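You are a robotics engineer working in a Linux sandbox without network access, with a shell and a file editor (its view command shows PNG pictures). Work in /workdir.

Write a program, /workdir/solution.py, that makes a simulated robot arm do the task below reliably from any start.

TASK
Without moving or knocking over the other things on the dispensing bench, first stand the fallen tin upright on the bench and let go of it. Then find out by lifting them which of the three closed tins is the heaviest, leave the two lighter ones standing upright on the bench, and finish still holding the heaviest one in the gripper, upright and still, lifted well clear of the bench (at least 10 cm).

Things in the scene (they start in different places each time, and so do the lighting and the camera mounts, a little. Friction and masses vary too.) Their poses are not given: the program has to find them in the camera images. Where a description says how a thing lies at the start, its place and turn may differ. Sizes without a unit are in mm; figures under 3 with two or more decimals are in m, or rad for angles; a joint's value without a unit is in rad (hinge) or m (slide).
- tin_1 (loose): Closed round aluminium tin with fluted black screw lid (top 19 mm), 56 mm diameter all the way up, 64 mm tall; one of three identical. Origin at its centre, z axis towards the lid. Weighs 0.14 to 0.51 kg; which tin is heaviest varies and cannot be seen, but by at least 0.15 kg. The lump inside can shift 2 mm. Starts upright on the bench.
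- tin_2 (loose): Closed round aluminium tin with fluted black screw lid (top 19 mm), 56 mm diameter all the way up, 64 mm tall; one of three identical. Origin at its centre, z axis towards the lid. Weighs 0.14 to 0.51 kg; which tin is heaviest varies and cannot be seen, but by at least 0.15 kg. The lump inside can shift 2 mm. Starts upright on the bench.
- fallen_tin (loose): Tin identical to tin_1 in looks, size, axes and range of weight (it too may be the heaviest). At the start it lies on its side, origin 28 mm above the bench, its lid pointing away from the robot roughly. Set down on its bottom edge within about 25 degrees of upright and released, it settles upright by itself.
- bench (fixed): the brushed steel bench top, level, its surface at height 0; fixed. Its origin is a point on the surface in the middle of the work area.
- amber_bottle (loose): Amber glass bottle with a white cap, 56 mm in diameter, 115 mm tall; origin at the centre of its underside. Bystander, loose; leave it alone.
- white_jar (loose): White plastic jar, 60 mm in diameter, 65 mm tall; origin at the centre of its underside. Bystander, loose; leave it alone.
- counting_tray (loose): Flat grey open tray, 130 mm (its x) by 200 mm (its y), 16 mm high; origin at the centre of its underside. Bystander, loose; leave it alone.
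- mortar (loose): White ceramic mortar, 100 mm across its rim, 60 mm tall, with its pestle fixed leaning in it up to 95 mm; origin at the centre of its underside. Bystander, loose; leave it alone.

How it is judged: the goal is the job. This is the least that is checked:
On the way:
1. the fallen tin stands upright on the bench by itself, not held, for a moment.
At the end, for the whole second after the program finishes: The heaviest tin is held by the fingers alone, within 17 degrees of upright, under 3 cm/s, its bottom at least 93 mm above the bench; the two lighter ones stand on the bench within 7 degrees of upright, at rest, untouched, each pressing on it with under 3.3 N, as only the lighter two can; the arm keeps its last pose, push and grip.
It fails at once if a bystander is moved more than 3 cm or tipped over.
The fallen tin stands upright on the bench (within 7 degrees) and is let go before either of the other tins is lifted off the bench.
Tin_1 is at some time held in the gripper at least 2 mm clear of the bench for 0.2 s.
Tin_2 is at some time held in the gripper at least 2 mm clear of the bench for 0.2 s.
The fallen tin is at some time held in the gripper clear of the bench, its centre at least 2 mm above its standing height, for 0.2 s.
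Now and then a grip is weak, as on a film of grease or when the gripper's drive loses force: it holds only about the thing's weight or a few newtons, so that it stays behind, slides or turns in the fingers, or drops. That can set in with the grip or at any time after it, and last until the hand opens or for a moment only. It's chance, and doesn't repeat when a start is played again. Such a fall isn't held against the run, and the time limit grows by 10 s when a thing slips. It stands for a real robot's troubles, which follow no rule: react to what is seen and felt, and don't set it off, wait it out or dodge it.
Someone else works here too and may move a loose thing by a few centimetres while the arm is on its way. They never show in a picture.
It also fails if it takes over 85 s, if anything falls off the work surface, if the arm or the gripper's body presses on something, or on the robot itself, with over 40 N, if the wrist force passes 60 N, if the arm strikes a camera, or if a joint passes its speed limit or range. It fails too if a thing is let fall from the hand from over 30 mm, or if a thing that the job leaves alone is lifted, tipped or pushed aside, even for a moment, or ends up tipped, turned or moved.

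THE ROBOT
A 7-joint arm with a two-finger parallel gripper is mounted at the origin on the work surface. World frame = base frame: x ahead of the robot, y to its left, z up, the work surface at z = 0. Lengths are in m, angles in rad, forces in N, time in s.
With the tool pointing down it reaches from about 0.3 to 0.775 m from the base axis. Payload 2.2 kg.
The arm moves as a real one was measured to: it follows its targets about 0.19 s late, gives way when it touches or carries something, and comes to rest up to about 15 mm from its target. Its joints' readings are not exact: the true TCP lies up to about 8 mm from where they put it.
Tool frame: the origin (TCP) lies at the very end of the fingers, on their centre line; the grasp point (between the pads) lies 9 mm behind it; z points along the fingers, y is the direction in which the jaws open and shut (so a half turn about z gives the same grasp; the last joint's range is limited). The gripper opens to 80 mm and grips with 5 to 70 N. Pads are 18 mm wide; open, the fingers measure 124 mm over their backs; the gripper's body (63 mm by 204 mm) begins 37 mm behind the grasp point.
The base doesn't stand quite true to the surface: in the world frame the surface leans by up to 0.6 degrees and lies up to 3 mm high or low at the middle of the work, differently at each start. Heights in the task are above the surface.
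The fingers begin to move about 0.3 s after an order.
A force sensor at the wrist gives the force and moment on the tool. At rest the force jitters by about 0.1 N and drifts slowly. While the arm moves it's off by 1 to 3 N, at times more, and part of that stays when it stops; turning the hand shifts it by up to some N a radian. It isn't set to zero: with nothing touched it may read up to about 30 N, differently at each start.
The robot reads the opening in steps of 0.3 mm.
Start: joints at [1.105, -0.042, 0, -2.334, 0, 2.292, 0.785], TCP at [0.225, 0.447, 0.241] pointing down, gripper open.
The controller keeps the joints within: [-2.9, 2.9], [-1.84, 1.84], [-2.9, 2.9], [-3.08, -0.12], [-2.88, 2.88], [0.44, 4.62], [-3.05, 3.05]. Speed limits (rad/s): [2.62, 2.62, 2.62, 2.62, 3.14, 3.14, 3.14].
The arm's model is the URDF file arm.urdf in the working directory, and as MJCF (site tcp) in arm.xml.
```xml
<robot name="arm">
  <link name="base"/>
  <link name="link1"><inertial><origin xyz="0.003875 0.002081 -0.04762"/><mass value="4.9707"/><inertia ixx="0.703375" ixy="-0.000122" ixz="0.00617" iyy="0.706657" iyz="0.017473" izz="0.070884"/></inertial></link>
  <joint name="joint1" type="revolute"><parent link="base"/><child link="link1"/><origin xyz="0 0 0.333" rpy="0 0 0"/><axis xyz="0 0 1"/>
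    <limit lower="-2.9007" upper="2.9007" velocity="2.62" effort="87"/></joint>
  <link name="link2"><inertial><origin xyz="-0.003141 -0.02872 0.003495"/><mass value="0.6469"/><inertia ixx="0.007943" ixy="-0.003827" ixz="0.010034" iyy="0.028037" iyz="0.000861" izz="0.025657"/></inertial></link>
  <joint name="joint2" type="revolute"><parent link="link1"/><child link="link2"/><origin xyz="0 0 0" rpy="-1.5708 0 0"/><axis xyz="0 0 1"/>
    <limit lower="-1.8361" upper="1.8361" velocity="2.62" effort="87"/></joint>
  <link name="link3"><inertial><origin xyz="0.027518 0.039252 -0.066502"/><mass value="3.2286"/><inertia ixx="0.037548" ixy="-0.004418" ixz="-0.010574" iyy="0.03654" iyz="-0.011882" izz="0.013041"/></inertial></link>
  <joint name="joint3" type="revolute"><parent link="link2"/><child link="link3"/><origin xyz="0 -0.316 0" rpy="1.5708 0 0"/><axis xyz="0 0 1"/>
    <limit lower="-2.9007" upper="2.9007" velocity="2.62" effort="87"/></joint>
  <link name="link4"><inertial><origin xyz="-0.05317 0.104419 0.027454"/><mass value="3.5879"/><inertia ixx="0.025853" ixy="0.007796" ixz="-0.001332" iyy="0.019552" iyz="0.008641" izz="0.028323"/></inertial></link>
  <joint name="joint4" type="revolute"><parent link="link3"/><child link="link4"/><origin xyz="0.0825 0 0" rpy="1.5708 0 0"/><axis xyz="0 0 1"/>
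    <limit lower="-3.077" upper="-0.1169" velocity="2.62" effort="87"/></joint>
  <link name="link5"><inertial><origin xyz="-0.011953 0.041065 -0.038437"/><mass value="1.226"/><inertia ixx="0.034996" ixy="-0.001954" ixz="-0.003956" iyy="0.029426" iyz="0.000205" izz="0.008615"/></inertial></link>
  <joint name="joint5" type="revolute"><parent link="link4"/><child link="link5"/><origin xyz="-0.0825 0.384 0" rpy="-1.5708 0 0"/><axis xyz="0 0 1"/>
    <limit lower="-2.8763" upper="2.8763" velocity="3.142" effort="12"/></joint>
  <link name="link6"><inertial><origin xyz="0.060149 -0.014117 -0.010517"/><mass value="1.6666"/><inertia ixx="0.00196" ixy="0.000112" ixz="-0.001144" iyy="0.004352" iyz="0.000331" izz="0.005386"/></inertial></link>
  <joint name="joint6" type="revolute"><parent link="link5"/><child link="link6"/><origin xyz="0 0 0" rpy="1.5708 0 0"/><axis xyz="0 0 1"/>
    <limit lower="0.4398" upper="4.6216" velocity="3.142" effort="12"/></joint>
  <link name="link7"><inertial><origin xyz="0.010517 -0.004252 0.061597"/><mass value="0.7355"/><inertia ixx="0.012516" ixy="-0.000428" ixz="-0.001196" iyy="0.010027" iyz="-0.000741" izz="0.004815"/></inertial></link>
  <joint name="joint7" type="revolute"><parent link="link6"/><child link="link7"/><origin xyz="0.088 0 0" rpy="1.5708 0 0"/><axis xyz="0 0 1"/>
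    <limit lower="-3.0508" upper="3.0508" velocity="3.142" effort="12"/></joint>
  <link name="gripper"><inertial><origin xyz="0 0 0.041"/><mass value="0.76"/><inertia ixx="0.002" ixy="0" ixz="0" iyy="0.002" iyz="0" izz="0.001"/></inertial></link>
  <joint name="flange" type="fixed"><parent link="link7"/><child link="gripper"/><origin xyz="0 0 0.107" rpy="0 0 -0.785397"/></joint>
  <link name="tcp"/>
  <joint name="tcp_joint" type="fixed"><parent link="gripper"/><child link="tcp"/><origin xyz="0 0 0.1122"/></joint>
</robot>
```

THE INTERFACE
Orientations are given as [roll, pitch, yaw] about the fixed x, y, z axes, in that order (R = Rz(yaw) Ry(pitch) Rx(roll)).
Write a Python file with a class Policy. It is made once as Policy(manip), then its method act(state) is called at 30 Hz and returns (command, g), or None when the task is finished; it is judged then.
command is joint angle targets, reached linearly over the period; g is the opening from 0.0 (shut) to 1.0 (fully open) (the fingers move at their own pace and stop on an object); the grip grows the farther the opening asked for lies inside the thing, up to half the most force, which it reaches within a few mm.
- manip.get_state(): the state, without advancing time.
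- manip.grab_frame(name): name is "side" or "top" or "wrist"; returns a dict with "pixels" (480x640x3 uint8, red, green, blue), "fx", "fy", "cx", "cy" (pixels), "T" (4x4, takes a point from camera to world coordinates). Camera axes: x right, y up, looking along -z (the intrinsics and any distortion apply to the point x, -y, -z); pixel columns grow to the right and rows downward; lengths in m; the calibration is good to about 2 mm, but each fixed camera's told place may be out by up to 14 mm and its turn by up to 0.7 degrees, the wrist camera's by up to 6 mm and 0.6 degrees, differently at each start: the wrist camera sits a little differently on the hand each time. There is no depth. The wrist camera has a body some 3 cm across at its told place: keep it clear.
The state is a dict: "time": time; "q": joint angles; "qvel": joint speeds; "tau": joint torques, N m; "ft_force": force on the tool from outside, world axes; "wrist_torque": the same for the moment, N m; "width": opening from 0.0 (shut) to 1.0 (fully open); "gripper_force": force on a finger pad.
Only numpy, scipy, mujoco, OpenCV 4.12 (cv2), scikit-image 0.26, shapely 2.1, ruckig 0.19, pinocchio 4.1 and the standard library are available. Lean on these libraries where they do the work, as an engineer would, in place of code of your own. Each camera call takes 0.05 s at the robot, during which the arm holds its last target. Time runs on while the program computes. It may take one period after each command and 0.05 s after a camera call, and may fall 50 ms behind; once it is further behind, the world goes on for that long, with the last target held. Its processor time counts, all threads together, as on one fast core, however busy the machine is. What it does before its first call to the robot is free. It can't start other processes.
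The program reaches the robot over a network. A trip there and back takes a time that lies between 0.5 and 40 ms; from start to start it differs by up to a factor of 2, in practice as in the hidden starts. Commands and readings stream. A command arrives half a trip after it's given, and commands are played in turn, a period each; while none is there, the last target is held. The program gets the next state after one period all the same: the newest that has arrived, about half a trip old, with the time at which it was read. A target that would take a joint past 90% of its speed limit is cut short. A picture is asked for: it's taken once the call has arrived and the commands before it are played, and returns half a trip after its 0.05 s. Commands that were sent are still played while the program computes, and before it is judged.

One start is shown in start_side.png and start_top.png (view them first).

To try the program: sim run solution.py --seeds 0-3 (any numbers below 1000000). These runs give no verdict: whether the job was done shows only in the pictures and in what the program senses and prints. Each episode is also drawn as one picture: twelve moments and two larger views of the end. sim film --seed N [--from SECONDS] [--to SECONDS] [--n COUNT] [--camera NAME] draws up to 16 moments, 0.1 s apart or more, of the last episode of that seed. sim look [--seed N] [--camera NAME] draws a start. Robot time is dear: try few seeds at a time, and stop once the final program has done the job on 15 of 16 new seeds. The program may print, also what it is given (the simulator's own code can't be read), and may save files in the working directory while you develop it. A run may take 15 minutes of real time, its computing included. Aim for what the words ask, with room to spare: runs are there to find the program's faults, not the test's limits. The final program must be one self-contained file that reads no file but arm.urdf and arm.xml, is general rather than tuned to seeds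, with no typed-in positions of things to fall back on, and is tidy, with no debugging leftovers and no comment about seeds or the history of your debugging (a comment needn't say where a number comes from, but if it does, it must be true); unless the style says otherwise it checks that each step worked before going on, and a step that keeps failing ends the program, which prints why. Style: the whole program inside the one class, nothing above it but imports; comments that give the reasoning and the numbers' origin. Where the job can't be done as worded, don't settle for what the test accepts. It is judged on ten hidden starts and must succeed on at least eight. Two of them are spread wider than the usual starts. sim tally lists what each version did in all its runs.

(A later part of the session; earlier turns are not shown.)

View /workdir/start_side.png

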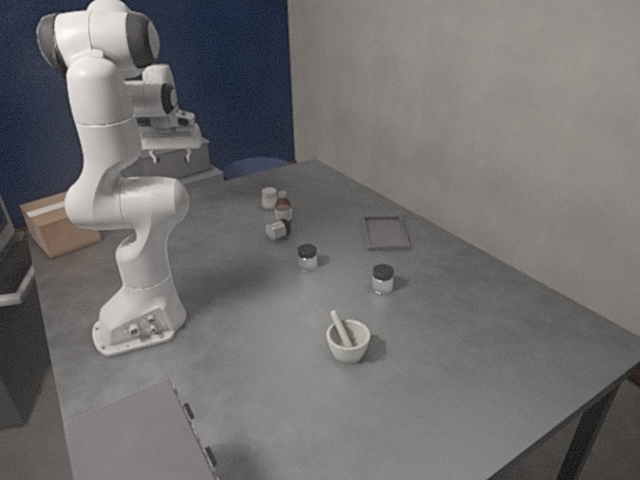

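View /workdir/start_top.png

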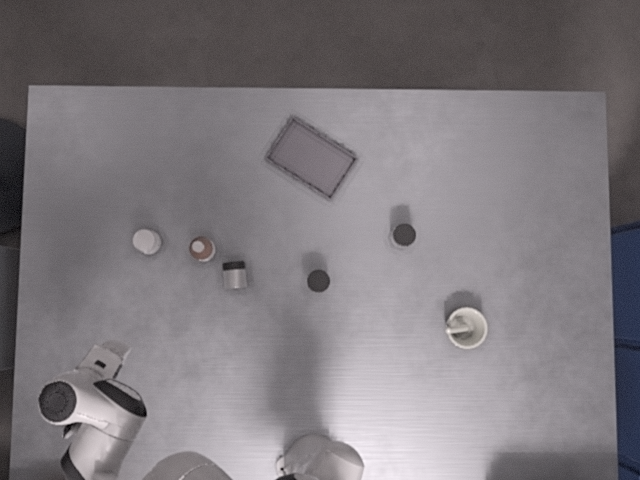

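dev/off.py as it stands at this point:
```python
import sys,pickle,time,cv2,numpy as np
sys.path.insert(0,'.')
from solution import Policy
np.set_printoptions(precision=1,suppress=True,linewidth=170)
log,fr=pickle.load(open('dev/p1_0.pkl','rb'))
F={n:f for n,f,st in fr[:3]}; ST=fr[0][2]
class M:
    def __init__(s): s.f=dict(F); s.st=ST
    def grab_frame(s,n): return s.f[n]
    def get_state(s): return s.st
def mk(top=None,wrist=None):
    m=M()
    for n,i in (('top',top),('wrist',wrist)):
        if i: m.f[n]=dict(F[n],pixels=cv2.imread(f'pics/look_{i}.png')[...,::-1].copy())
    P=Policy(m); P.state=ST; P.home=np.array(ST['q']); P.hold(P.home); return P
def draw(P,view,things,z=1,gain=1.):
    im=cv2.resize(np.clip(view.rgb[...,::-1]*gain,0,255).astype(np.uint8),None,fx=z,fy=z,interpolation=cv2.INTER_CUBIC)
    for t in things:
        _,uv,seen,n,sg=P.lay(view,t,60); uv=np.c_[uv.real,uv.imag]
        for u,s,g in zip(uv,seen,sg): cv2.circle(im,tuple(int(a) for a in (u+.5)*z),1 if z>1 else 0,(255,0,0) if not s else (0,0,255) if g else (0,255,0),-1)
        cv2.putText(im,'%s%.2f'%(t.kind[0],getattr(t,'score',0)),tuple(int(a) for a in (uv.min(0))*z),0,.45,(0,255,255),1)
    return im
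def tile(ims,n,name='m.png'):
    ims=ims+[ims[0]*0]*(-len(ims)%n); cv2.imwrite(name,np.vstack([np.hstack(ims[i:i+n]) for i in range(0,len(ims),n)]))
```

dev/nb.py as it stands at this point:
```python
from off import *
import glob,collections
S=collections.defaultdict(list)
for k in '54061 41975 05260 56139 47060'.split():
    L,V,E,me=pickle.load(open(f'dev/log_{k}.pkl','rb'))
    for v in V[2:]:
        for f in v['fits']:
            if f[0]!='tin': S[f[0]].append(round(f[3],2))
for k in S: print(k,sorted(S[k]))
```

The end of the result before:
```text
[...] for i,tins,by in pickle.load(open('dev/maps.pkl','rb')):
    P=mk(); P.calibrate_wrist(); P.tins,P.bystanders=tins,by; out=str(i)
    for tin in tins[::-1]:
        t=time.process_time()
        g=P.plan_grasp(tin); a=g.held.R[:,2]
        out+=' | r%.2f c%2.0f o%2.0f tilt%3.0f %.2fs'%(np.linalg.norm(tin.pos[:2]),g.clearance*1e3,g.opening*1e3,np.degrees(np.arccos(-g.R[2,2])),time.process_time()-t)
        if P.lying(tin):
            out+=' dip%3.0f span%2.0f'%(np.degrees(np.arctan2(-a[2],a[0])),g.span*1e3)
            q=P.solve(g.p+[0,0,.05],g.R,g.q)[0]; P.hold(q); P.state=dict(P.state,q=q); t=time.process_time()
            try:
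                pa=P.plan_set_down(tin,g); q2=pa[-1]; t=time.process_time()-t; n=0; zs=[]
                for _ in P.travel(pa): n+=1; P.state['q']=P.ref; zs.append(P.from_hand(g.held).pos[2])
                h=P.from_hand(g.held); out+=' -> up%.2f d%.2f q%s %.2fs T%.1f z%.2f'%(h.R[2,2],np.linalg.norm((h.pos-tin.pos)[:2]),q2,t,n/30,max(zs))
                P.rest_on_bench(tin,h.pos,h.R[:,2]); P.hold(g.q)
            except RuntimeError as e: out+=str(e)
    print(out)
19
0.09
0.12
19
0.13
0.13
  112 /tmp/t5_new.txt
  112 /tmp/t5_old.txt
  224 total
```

```bash
cd /workdir && cat > dev/t7.py <<'EOF'
from off import *
rng=np.random.default_rng(0); cl=[]
for wide in (0,1):
  for i,tins,by in pickle.load(open('dev/maps.pkl','rb')):
    P=mk(); P.calibrate_wrist(); P.tins,P.bystanders=tins,by; out=[]; P.state=dict(P.state)
    if wide:
        k=rng.choice([.86,1.1]); a=rng.uniform(-.15,.15)
        c=np.array([.55,0,0])
        for t in tins+by: t.pos=P.turn(P.UP,a)@(t.pos+(k-1)*c); t.R=P.turn(P.UP,a)@t.R
    o=P.solve; tag=['']
    def s(p,R,q,spare=0.):
        r=o(p,R,q,spare)
        if tag[0] and not r[1]: out.append('%s %.0fmm'%(tag[0],np.linalg.norm(P.pose(r[0])[0]-p)*1e3))
        return r
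    P.solve=s
    def go(g,t):
        tag[0]=t
        for _ in g: P.state['q']=P.ref
        tag[0]=''
    def up(h,t): p,R=P.pose(P.ref); go(P.glide([(p+h*P.UP,R)],.1),t)
    try:
        tin=tins[2]
        for n in range(4):
            if not P.lying(tin): break
            g=P.plan_grasp(tin); cl.append(g.clearance); P.hold(g.q); up(.05,'lift'); P.hold(P.plan_set_down(tin,g)[-1]); up(-.03,'down'); P.state['q']=P.ref
            h=P.from_hand(g.held); q=P.ref; up(-.02,'feel'); P.hold(q); P.state['width']=1; go(P.let_go(g),'letgo'); P.rest_on_bench(tin,h.pos,h.R[:,2])
        if n>2: out.append('relocations %d'%n)
        for tin in tins:
            g=P.plan_grasp(tin); cl.append(g.clearance)
            if P.route(P.solve(*P.stand_off(g),g.q)[0],.08) is None: out.append('no route')
            P.hold(g.q); up(.125,'final'); P.hold(g.q); go(P.let_go(g),'letgo2')
    except RuntimeError as e: out.append(str(e))
    if out: print(wide,i,[round(np.linalg.norm(t.pos[:2]),2) for t in tins],out)
print((np.sort(cl)[:12]*1e3))
EOF
python dev/t7.py
```

```text
0 87 [np.float64(0.47), np.float64(0.59), np.float64(0.6)] ['letgo 9mm']
0 153 [np.float64(0.48), np.float64(0.66), np.float64(0.6)] ['letgo 12mm']
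1 10 [np.float64(0.53), np.float64(0.62), np.float64(0.6)] ['letgo 9mm']
1 100 [np.float64(0.56), np.float64(0.67), np.float64(0.6)] ['letgo 9mm']
1 118 [np.float64(0.75), np.float64(0.65), np.float64(0.6)] ['letgo 9mm']
1 145 [np.float64(0.49), np.float64(0.64), np.float64(0.6)] ['letgo 9mm']
1 146 [np.float64(0.47), np.float64(0.69), np.float64(0.6)] ['letgo 2mm']
[ 8.   8.   9.9 10.  10.5 10.5 10.7 10.7 12.5 13.3 13.3 13.5]
```

```bash
cd /workdir && sim run solution.py --seeds 208-208 && sim run solution.py --seeds 210-214
```

```text
seed 208: ran (54.47 s, 2.02 s of it while the program computed)
  peaks (forces smoothed over 0.04 s; joint_speed as a share of its limit): {'wrist_N': 7.95, 'joint_speed': 0.62}
  printed:
     18.3 s  tin 3 stands upright
     23.3 s  tin 3 weighs 4.96 N
     32.3 s  tin 1 weighs 2.61 N
     41.3 s  tin 2 weighs 1.95 N
     51.5 s  tin 3 weighs 4.92 N
     53.2 s  holding the heaviest, tin 3
seed 208 drawn, picture: /workdir/pics/film_43_208.png
1 run
seed 210: ran (53.88 s, 2.15 s of it while the program computed)
  peaks (forces smoothed over 0.04 s; joint_speed as a share of its limit): {'wrist_N': 9.61, 'joint_speed': 0.6}
  printed:
     17.2 s  tin 3 stands upright
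     22.0 s  tin 3 weighs 2.61 N
     31.2 s  tin 1 weighs 4.99 N
     40.9 s  tin 2 weighs 1.69 N
     50.9 s  tin 1 weighs 4.94 N
     52.6 s  holding the heaviest, tin 1
seed 211: ran (56.23 s, 1.97 s of it while the program computed)
  peaks (forces smoothed over 0.04 s; joint_speed as a share of its limit): {'wrist_N': 7.92, 'joint_speed': 0.6}
  printed:
      9.6 s  the grip on tin 3 is weak; gripping again
     20.1 s  tin 3 stands upright
     24.8 s  tin 3 weighs 4.92 N
     34.2 s  tin 1 weighs 1.69 N
     43.5 s  tin 2 weighs 2.29 N
     53.3 s  tin 3 weighs 4.86 N
     54.9 s  holding the heaviest, tin 3
seed 212: ran (55.51 s, 1.97 s of it while the program computed)
  peaks (forces smoothed over 0.04 s; joint_speed as a share of its limit): {'wrist_N': 7.54, 'joint_speed': 0.61}
  printed:
     18.6 s  tin 3 stands upright
     23.3 s  tin 3 weighs 2.20 N
     33.4 s  tin 2 weighs 4.85 N
     43.4 s  tin 1 weighs 1.69 N
     52.5 s  tin 2 weighs 4.94 N
     54.2 s  holding the heaviest, tin 2
seed 213: ran (54.53 s, 2.06 s of it while the program computed)
  peaks (forces smoothed over 0.04 s; joint_speed as a share of its limit): {'wrist_N': 8.47, 'joint_speed': 0.61}
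  printed:
     17.9 s  tin 3 stands upright
     22.8 s  tin 3 weighs 1.97 N
     31.9 s  tin 1 weighs 4.58 N
     41.3 s  tin 2 weighs 2.46 N
     51.5 s  tin 1 weighs 4.38 N
     53.2 s  holding the heaviest, tin 1
seed 214: ran (54.13 s, 1.91 s of it while the program computed)
  peaks (forces smoothed over 0.04 s; joint_speed as a share of its limit): {'wrist_N': 9.87, 'joint_speed': 0.61}
  printed:
     17.6 s  tin 3 stands upright
     22.3 s  tin 3 weighs 1.78 N
     31.9 s  tin 1 weighs 4.35 N
     41.1 s  tin 2 weighs 2.29 N
     51.2 s  tin 1 weighs 4.41 N
     52.8 s  holding the heaviest, tin 1
seed 210 drawn, picture: /workdir/pics/film_48_210.png
seed 211 drawn, picture: /workdir/pics/film_48_211.png
seed 212 drawn, picture: /workdir/pics/film_48_212.png
seed 213 drawn, picture: /workdir/pics/film_48_213.png
seed 214 drawn, picture: /workdir/pics/film_48_214.png
5 run
```

```bash
cd /workdir && sim run solution.py --seeds 215-220
```

```text
seed 215: ran (54.2 s, 1.91 s of it while the program computed)
  peaks (forces smoothed over 0.04 s; joint_speed as a share of its limit): {'wrist_N': 8.91, 'joint_speed': 0.61}
  printed:
     17.9 s  tin 3 stands upright
     22.6 s  tin 3 weighs 1.62 N
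     32.2 s  tin 1 weighs 4.39 N
     41.4 s  tin 2 weighs 2.35 N
     51.2 s  tin 1 weighs 4.39 N
     52.9 s  holding the heaviest, tin 1
seed 216: ran (55.45 s, 2.12 s of it while the program computed)
  peaks (forces smoothed over 0.04 s; joint_speed as a share of its limit): {'wrist_N': 7.85, 'joint_speed': 0.61}
  printed:
     17.4 s  tin 3 stands upright
     22.1 s  tin 3 weighs 2.51 N
     32.0 s  tin 1 weighs 4.37 N
     42.1 s  tin 2 weighs 1.75 N
     52.5 s  tin 1 weighs 4.56 N
     54.1 s  holding the heaviest, tin 1
seed 217: ran (55.14 s, 2.06 s of it while the program computed)
  peaks (forces smoothed over 0.04 s; joint_speed as a share of its limit): {'wrist_N': 9.15, 'joint_speed': 0.6}
  printed:
     17.6 s  tin 3 stands upright
     22.3 s  tin 3 weighs 4.76 N
     31.7 s  tin 1 weighs 1.73 N
     42.2 s  tin 2 weighs 2.31 N
     52.2 s  tin 3 weighs 4.79 N
     53.8 s  holding the heaviest, tin 3
seed 218: ran (54.33 s, 2.07 s of it while the program computed)
  peaks (forces smoothed over 0.04 s; joint_speed as a share of its limit): {'wrist_N': 9.41, 'joint_speed': 0.61}
  printed:
     18.9 s  tin 3 stands upright
     23.7 s  tin 3 weighs 2.20 N
     32.9 s  tin 2 weighs 4.50 N
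     42.2 s  tin 1 weighs 1.97 N
     51.4 s  tin 2 weighs 4.31 N
     53.0 s  holding the heaviest, tin 2
seed 219: ran (48.21 s, 1.83 s of it while the program computed)
  peaks (forces smoothed over 0.04 s; joint_speed as a share of its limit): {'wrist_N': 9.02, 'joint_speed': 0.61}
  printed:
     18.5 s  tin 3 stands upright
     23.5 s  tin 3 weighs 2.33 N
     32.4 s  the grip on tin 1 is weak; gripping again
     35.1 s  tin 1 weighs 1.80 N
     45.2 s  tin 2 weighs 4.18 N
     46.9 s  holding the heaviest, tin 2
seed 220: ran (56.07 s, 2.05 s of it while the program computed)
  peaks (forces smoothed over 0.04 s; joint_speed as a share of its limit): {'wrist_N': 8.12, 'joint_speed': 0.62}
  printed:
     18.5 s  tin 3 stands upright
     23.4 s  tin 3 weighs 1.67 N
     32.7 s  tin 2 weighs 4.69 N
     43.2 s  tin 1 weighs 2.66 N
     53.1 s  tin 2 weighs 4.55 N
     54.8 s  holding the heaviest, tin 2
seed 215 drawn, picture: /workdir/pics/film_54_215.png
seed 216 drawn, picture: /workdir/pics/film_54_216.png
seed 217 drawn, picture: /workdir/pics/film_54_217.png
seed 218 drawn, picture: /workdir/pics/film_54_218.png
seed 219 drawn, picture: /workdir/pics/film_54_219.png
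seed 220 drawn, picture: /workdir/pics/film_54_220.png
6 run
```

```bash
cd /workdir && sim run solution.py --seeds 221-225
```

```text
seed 221: ran (53.22 s, 1.99 s of it while the program computed)
  peaks (forces smoothed over 0.04 s; joint_speed as a share of its limit): {'wrist_N': 9.4, 'joint_speed': 0.61}
  printed:
     17.2 s  tin 3 stands upright
     22.0 s  tin 3 weighs 4.60 N
     31.0 s  tin 1 weighs 2.48 N
     40.6 s  tin 2 weighs 1.91 N
     50.2 s  tin 3 weighs 4.52 N
     51.9 s  holding the heaviest, tin 3
seed 222: ran (45.13 s, 1.82 s of it while the program computed)
  peaks (forces smoothed over 0.04 s; joint_speed as a share of its limit): {'wrist_N': 8.03, 'joint_speed': 0.6}
  printed:
     18.3 s  tin 3 stands upright
     23.0 s  tin 3 weighs 1.78 N
     32.5 s  tin 2 weighs 2.46 N
     42.2 s  tin 1 weighs 5.05 N
     43.8 s  holding the heaviest, tin 1
seed 223: ran (55.48 s, 1.99 s of it while the program computed)
  peaks (forces smoothed over 0.04 s; joint_speed as a share of its limit): {'wrist_N': 8.67, 'joint_speed': 0.6}
  printed:
     16.9 s  tin 3 stands upright
     21.7 s  tin 3 weighs 2.04 N
     30.9 s  tin 1 weighs 4.96 N
     42.0 s  tin 2 weighs 2.37 N
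     52.5 s  tin 1 weighs 4.95 N
     54.2 s  holding the heaviest, tin 1
seed 224: ran (69.08 s, 2.29 s of it while the program computed)
  peaks (forces smoothed over 0.04 s; joint_speed as a share of its limit): {'wrist_N': 9.68, 'joint_speed': 0.61}
  printed:
     17.2 s  tin 3 lies on its side
     30.4 s  tin 3 stands upright
     35.2 s  tin 3 weighs 4.95 N
     44.1 s  the grip on tin 2 is weak; gripping again
     46.9 s  tin 2 weighs 1.43 N
     56.4 s  tin 1 weighs 2.47 N
     66.1 s  tin 3 weighs 5.11 N
     67.8 s  holding the heaviest, tin 3
seed 225: ran (53.58 s, 1.68 s of it while the program computed)
  peaks (forces smoothed over 0.04 s; joint_speed as a share of its limit): {'wrist_N': 8.56, 'joint_speed': 0.61}
  printed:
     17.6 s  tin 3 stands upright
     22.3 s  tin 3 weighs 4.71 N
     31.6 s  tin 1 weighs 2.28 N
     41.3 s  tin 2 weighs 1.67 N
     50.6 s  tin 3 weighs 4.72 N
     52.3 s  holding the heaviest, tin 3
seed 221 drawn, picture: /workdir/pics/film_59_221.png
seed 222 drawn, picture: /workdir/pics/film_59_222.png
seed 223 drawn, picture: /workdir/pics/film_59_223.png
seed 224 drawn, picture: /workdir/pics/film_59_224.png
seed 225 drawn, picture: /workdir/pics/film_59_225.png
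5 run
```

```bash
cd /workdir && for s in $(seq 210 225); do sim film --seed $s --from 0 --to 90 --n 2 --camera top; done > /tmp/f.txt; cat /tmp/f.txt | tail -3; python - <<'EOF'
import cv2,numpy as np,glob,re
fs=re.findall(r'/workdir/\S+png',open('/tmp/f.txt').read()); A=[];B=[]
for f in fs:
    s=f[-7:-4]; im=cv2.imread(f); a,b=(cv2.cvtColor(x,cv2.COLOR_BGR2GRAY) for x in (im[:450,:600],im[:450,600:1200]))
    o=cv2.convertScaleAbs(np.dstack([b,b,a])[70:350,60:560],alpha=1.3); cv2.putText(o,s,(5,20),0,.7,(0,255,255),2); A.append(o)
    g=cv2.imread(glob.glob(f'pics/film_*_{s}.png')[0]); e=np.hstack([g[450:675,900:1200],cv2.resize(g[675:,:600],(300,225))]); cv2.putText(e,s,(5,215),0,.7,(0,255,255),2); B.append(e)
cv2.imwrite('m.png',np.vstack([np.hstack(A[i:i+4]) for i in range(0,16,4)]))
B+=[B[0]*0]*2; cv2.imwrite('m2.png',np.vstack([np.hstack(B[i:i+3]) for i in range(0,18,3)]))
EOF
sim tally
```

View /workdir/m.png

View /workdir/m2.png

```text
picture: /workdir/pics/part_17_223.png
picture: /workdir/pics/part_18_224.png
picture: /workdir/pics/part_19_225.png
versions 1-1: 2 runs
version 2, dev/logged.py: 2 runs, on seeds 2-3; peak wrist force 10 N, highest fall 0 mm, largest shift of a thing to be left alone 78 mm
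version 3, dev/logged.py: 4 runs, on seeds 0-3; peak wrist force 9 N, highest fall 0 mm, largest shift of a thing to be left alone 155 mm
version 4, dev/logged.py: 6 runs, on seeds 4-9; peak wrist force 9 N, highest fall 1 mm, largest shift of a thing to be left alone 212 mm
version 5, dev/logged.py: 8 runs, on seeds 10-17; peak wrist force 10 N, highest fall 2 mm, largest shift of a thing to be left alone 310 mm
version 6, dev/logged.py: 3 runs, on seeds 13,15-16; peak wrist force 9 N, highest fall 1 mm, largest shift of a thing to be left alone 309 mm
version 7, dev/inject_turn.py: 1 runs, on seeds 18; peak wrist force 24 N, highest fall 1 mm, largest shift of a thing to be left alone 124 mm
version 8, dev/inject_final.py: 1 runs, on seeds 19; peak wrist force 11 N, highest fall 88 mm, largest shift of a thing to be left alone 124 mm
version 9, dev/inject_turn.py: 1 runs, on seeds 18; peak wrist force 9 N, highest fall 11 mm, largest shift of a thing to be left alone 124 mm
version 10, dev/inject_turn.py: 2 runs, on seeds 19-20; peak wrist force 11 N, highest fall 44 mm, largest shift of a thing to be left alone 132 mm
version 11, solution.py: 10 runs, on seeds 200-209; peak wrist force 10 N, highest fall 5 mm, largest shift of a thing to be left alone 286 mm
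version 12, dev/logged.py: 2 runs, on seeds 201,208; peak wrist force 9 N, highest fall 6 mm, largest shift of a thing to be left alone 260 mm
version 13, solution.py as it stands: 17 runs, on seeds 208,210-225; peak wrist force 10 N, highest fall 1 mm, largest shift of a thing to be left alone 317 mm
```

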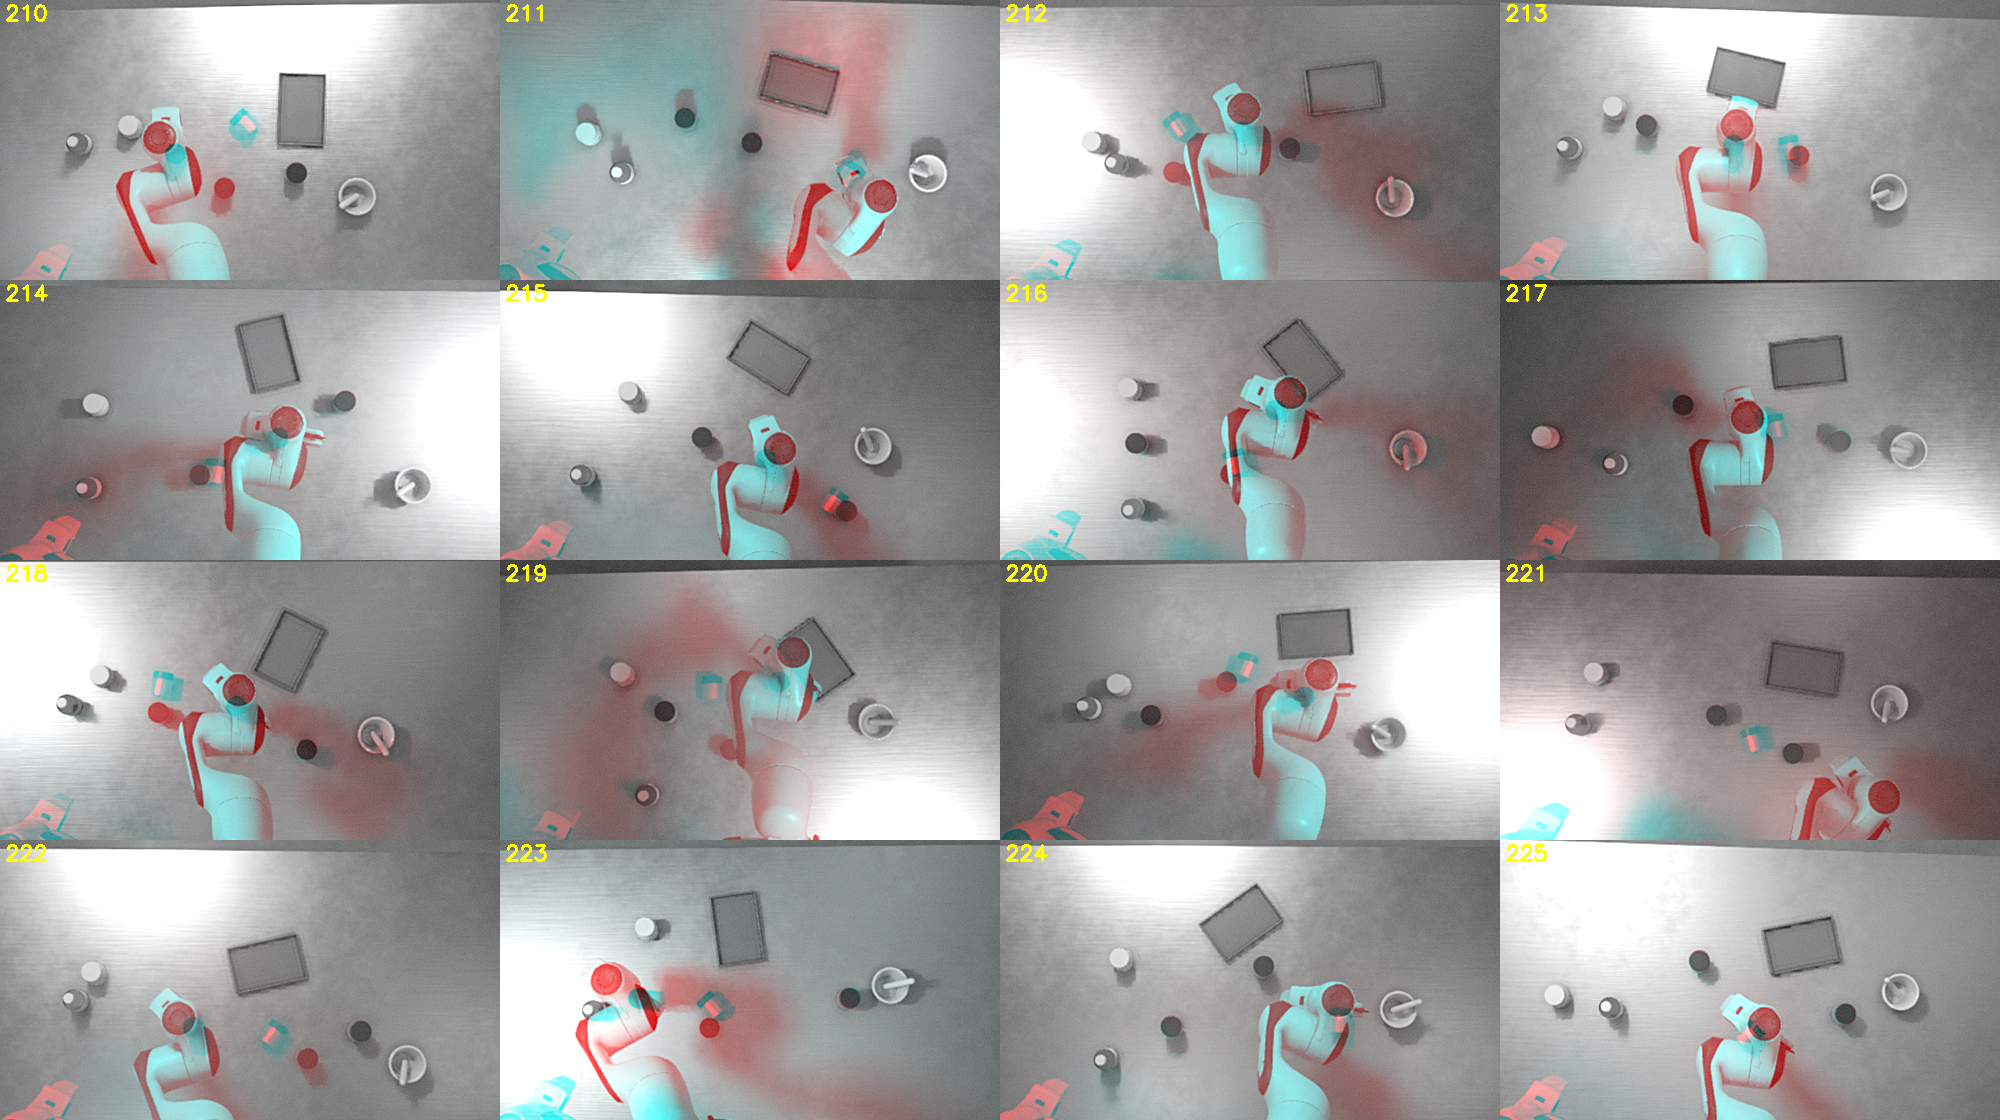

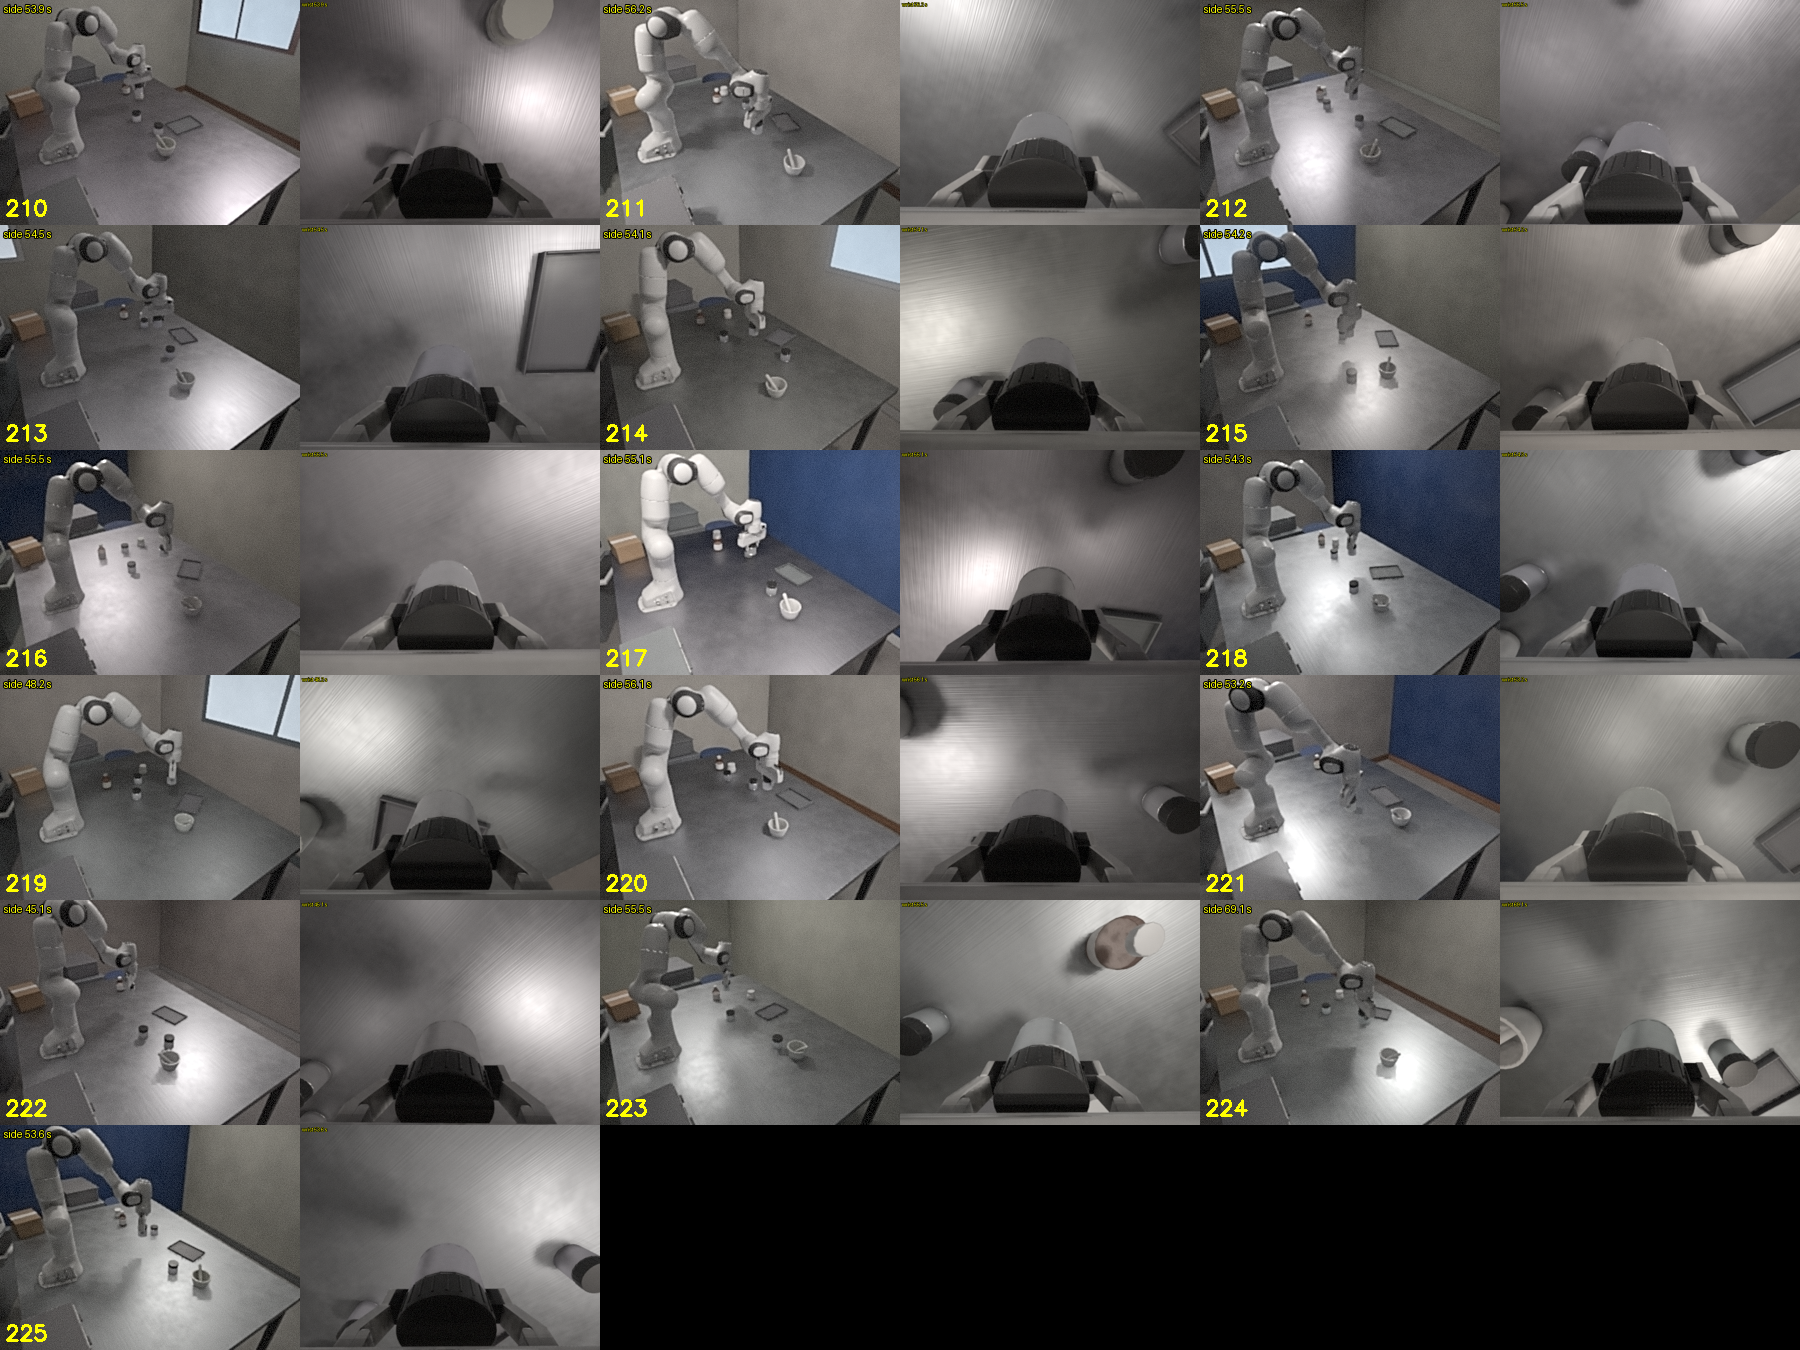

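```bash
cd /workdir && python - <<'EOF'
import sys; sys.path.insert(0,'dev')
from off import *
import re
P=mk()
for name,keys in (('v6 tally 309',['54061','41975','05260']),('v9 tally 124',['56139']),('v10 tally 132',['47060','91929']),('v12 tally 260',['85945','93206'])):
    for k in keys:
        L,V,E,me=pickle.load(open(f'dev/log_{k}.pkl','rb')); pos={}
        for t,x in E:
            m=re.match(r'plan (tin \d) pos \[(.*?)\]',x)
            if m: pos.setdefault(m[1],[]).append(np.array(m[2].split(),float))
        h=E[-1][1][-5:]; pos[h].append(pos[h][-1]+[0,0,124])
        print(name,k,{n:round(np.linalg.norm(p[-1]-p[1 if n=='tin 3' else 0])) for n,p in sorted(pos.items())},'held',h)
fs=re.findall(r'/workdir/\S+png',open('/tmp/f.txt').read())
from scipy.ndimage import gaussian_filter as G
from skimage.registration import phase_cross_correlation as pcc
for f in fs:
    im=cv2.imread(f); a,b=(cv2.resize(x,(640,480),interpolation=cv2.INTER_CUBIC) for x in (im[:450,:600],im[:450,600:1200]))
    Q=mk(); Q.manip.f['top']=dict(F['top'],pixels=a[...,::-1].copy()); Q.calibrate_wrist(); Q.survey(); va=Q.picture('top')
    Q.manip.f['top']=dict(F['top'],pixels=b[...,::-1].copy()); vb=Q.picture('top'); out=[]
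    from types import SimpleNamespace as NS
    for t in Q.bystanders:
        x,y=(Q.fit(v,NS(**vars(t)),Q.freedom(v,t)) for v in (va,vb)); out.append('%s %.1fmm (%.2f/%.2f)'%(t.kind,np.linalg.norm(x.pos-y.pos)*1e3,x.score,y.score))
    print(f[-7:-4],*out)
EOF
```

```text
v6 tally 309 54061 {'tin 1': 125, 'tin 2': 5, 'tin 3': 98} held tin 1
v6 tally 309 41975 {'tin 1': 1, 'tin 2': 10, 'tin 3': 135} held tin 3
v6 tally 309 05260 {'tin 1': 4, 'tin 2': 2, 'tin 3': 279} held tin 3
v9 tally 124 56139 {'tin 1': 129, 'tin 2': 8, 'tin 3': 62} held tin 1
v10 tally 132 47060 {'tin 1': 124, 'tin 2': 7, 'tin 3': 24} held tin 1
v10 tally 132 91929 {'tin 1': 122, 'tin 2': 3, 'tin 3': 115} held tin 1
v12 tally 260 85945 {'tin 1': 125, 'tin 2': 1, 'tin 3': 249} held tin 1
v12 tally 260 93206 {'tin 1': 3, 'tin 2': 2, 'tin 3': 165} held tin 3
210 bottle 0.0mm (0.72/0.72) mortar 0.0mm (0.80/0.80) tray 0.0mm (0.90/0.90) jar 0.0mm (0.88/0.88)
211 bottle 0.1mm (0.86/0.86) mortar 0.1mm (0.82/0.83) tray 2.3mm (0.83/0.62) jar 0.8mm (0.71/0.72)
212 bottle 0.1mm (0.70/0.69) mortar 1.5mm (0.77/0.59) tray 1.2mm (0.69/0.61) jar 0.1mm (0.78/0.78)
213 bottle 0.1mm (0.78/0.78) mortar 0.0mm (0.71/0.71) tray 0.3mm (0.85/0.72) jar 0.1mm (0.88/0.88)
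214 bottle 0.9mm (0.80/0.81) mortar 0.2mm (0.59/0.60) tray 0.0mm (0.84/0.84) jar 0.2mm (0.75/0.75)
215 bottle 0.1mm (0.67/0.68) mortar 0.0mm (0.79/0.78) tray 0.2mm (0.87/0.87) jar 0.0mm (0.80/0.80)
216 bottle 0.1mm (0.81/0.83) mortar 1.1mm (0.70/0.62) tray 0.3mm (0.82/0.65) jar 0.1mm (0.72/0.71)
217 bottle 0.5mm (0.83/0.84) mortar 0.0mm (0.67/0.67) tray 0.0mm (0.89/0.89) jar 0.1mm (0.79/0.95)
218 bottle 0.0mm (0.50/0.54) mortar 0.5mm (0.73/0.63) tray 0.1mm (0.84/0.85) jar 0.0mm (0.77/0.77)
219 bottle 0.7mm (0.89/0.93) mortar 0.0mm (0.55/0.55) tray 0.3mm (0.87/0.61) jar 0.1mm (0.73/0.93)
220 bottle 0.1mm (0.81/0.81) mortar 0.1mm (0.53/0.53) tray 0.2mm (0.91/0.90) jar 0.0mm (0.74/0.76)
221 bottle 0.0mm (0.68/0.68) mortar 0.1mm (0.72/0.72) tray 0.1mm (0.82/0.82) jar 0.0mm (0.90/0.90)
222 bottle 0.0mm (0.65/0.61) mortar 0.0mm (0.76/0.76) tray 0.2mm (0.84/0.84) jar 0.0mm (0.82/0.83)
223 bottle 0.9mm (0.63/0.40) mortar 0.1mm (0.75/0.75) tray 0.3mm (0.86/0.87) jar 0.0mm (0.89/0.89)
224 bottle 0.1mm (0.86/0.87) mortar 0.1mm (0.67/0.66) tray 0.1mm (0.78/0.79) jar 0.0mm (0.88/0.88)
225 bottle 0.0mm (0.93/0.94) mortar 0.0mm (0.83/0.84) tray 0.1mm (0.86/0.87) jar 0.0mm (0.88/0.88)
```

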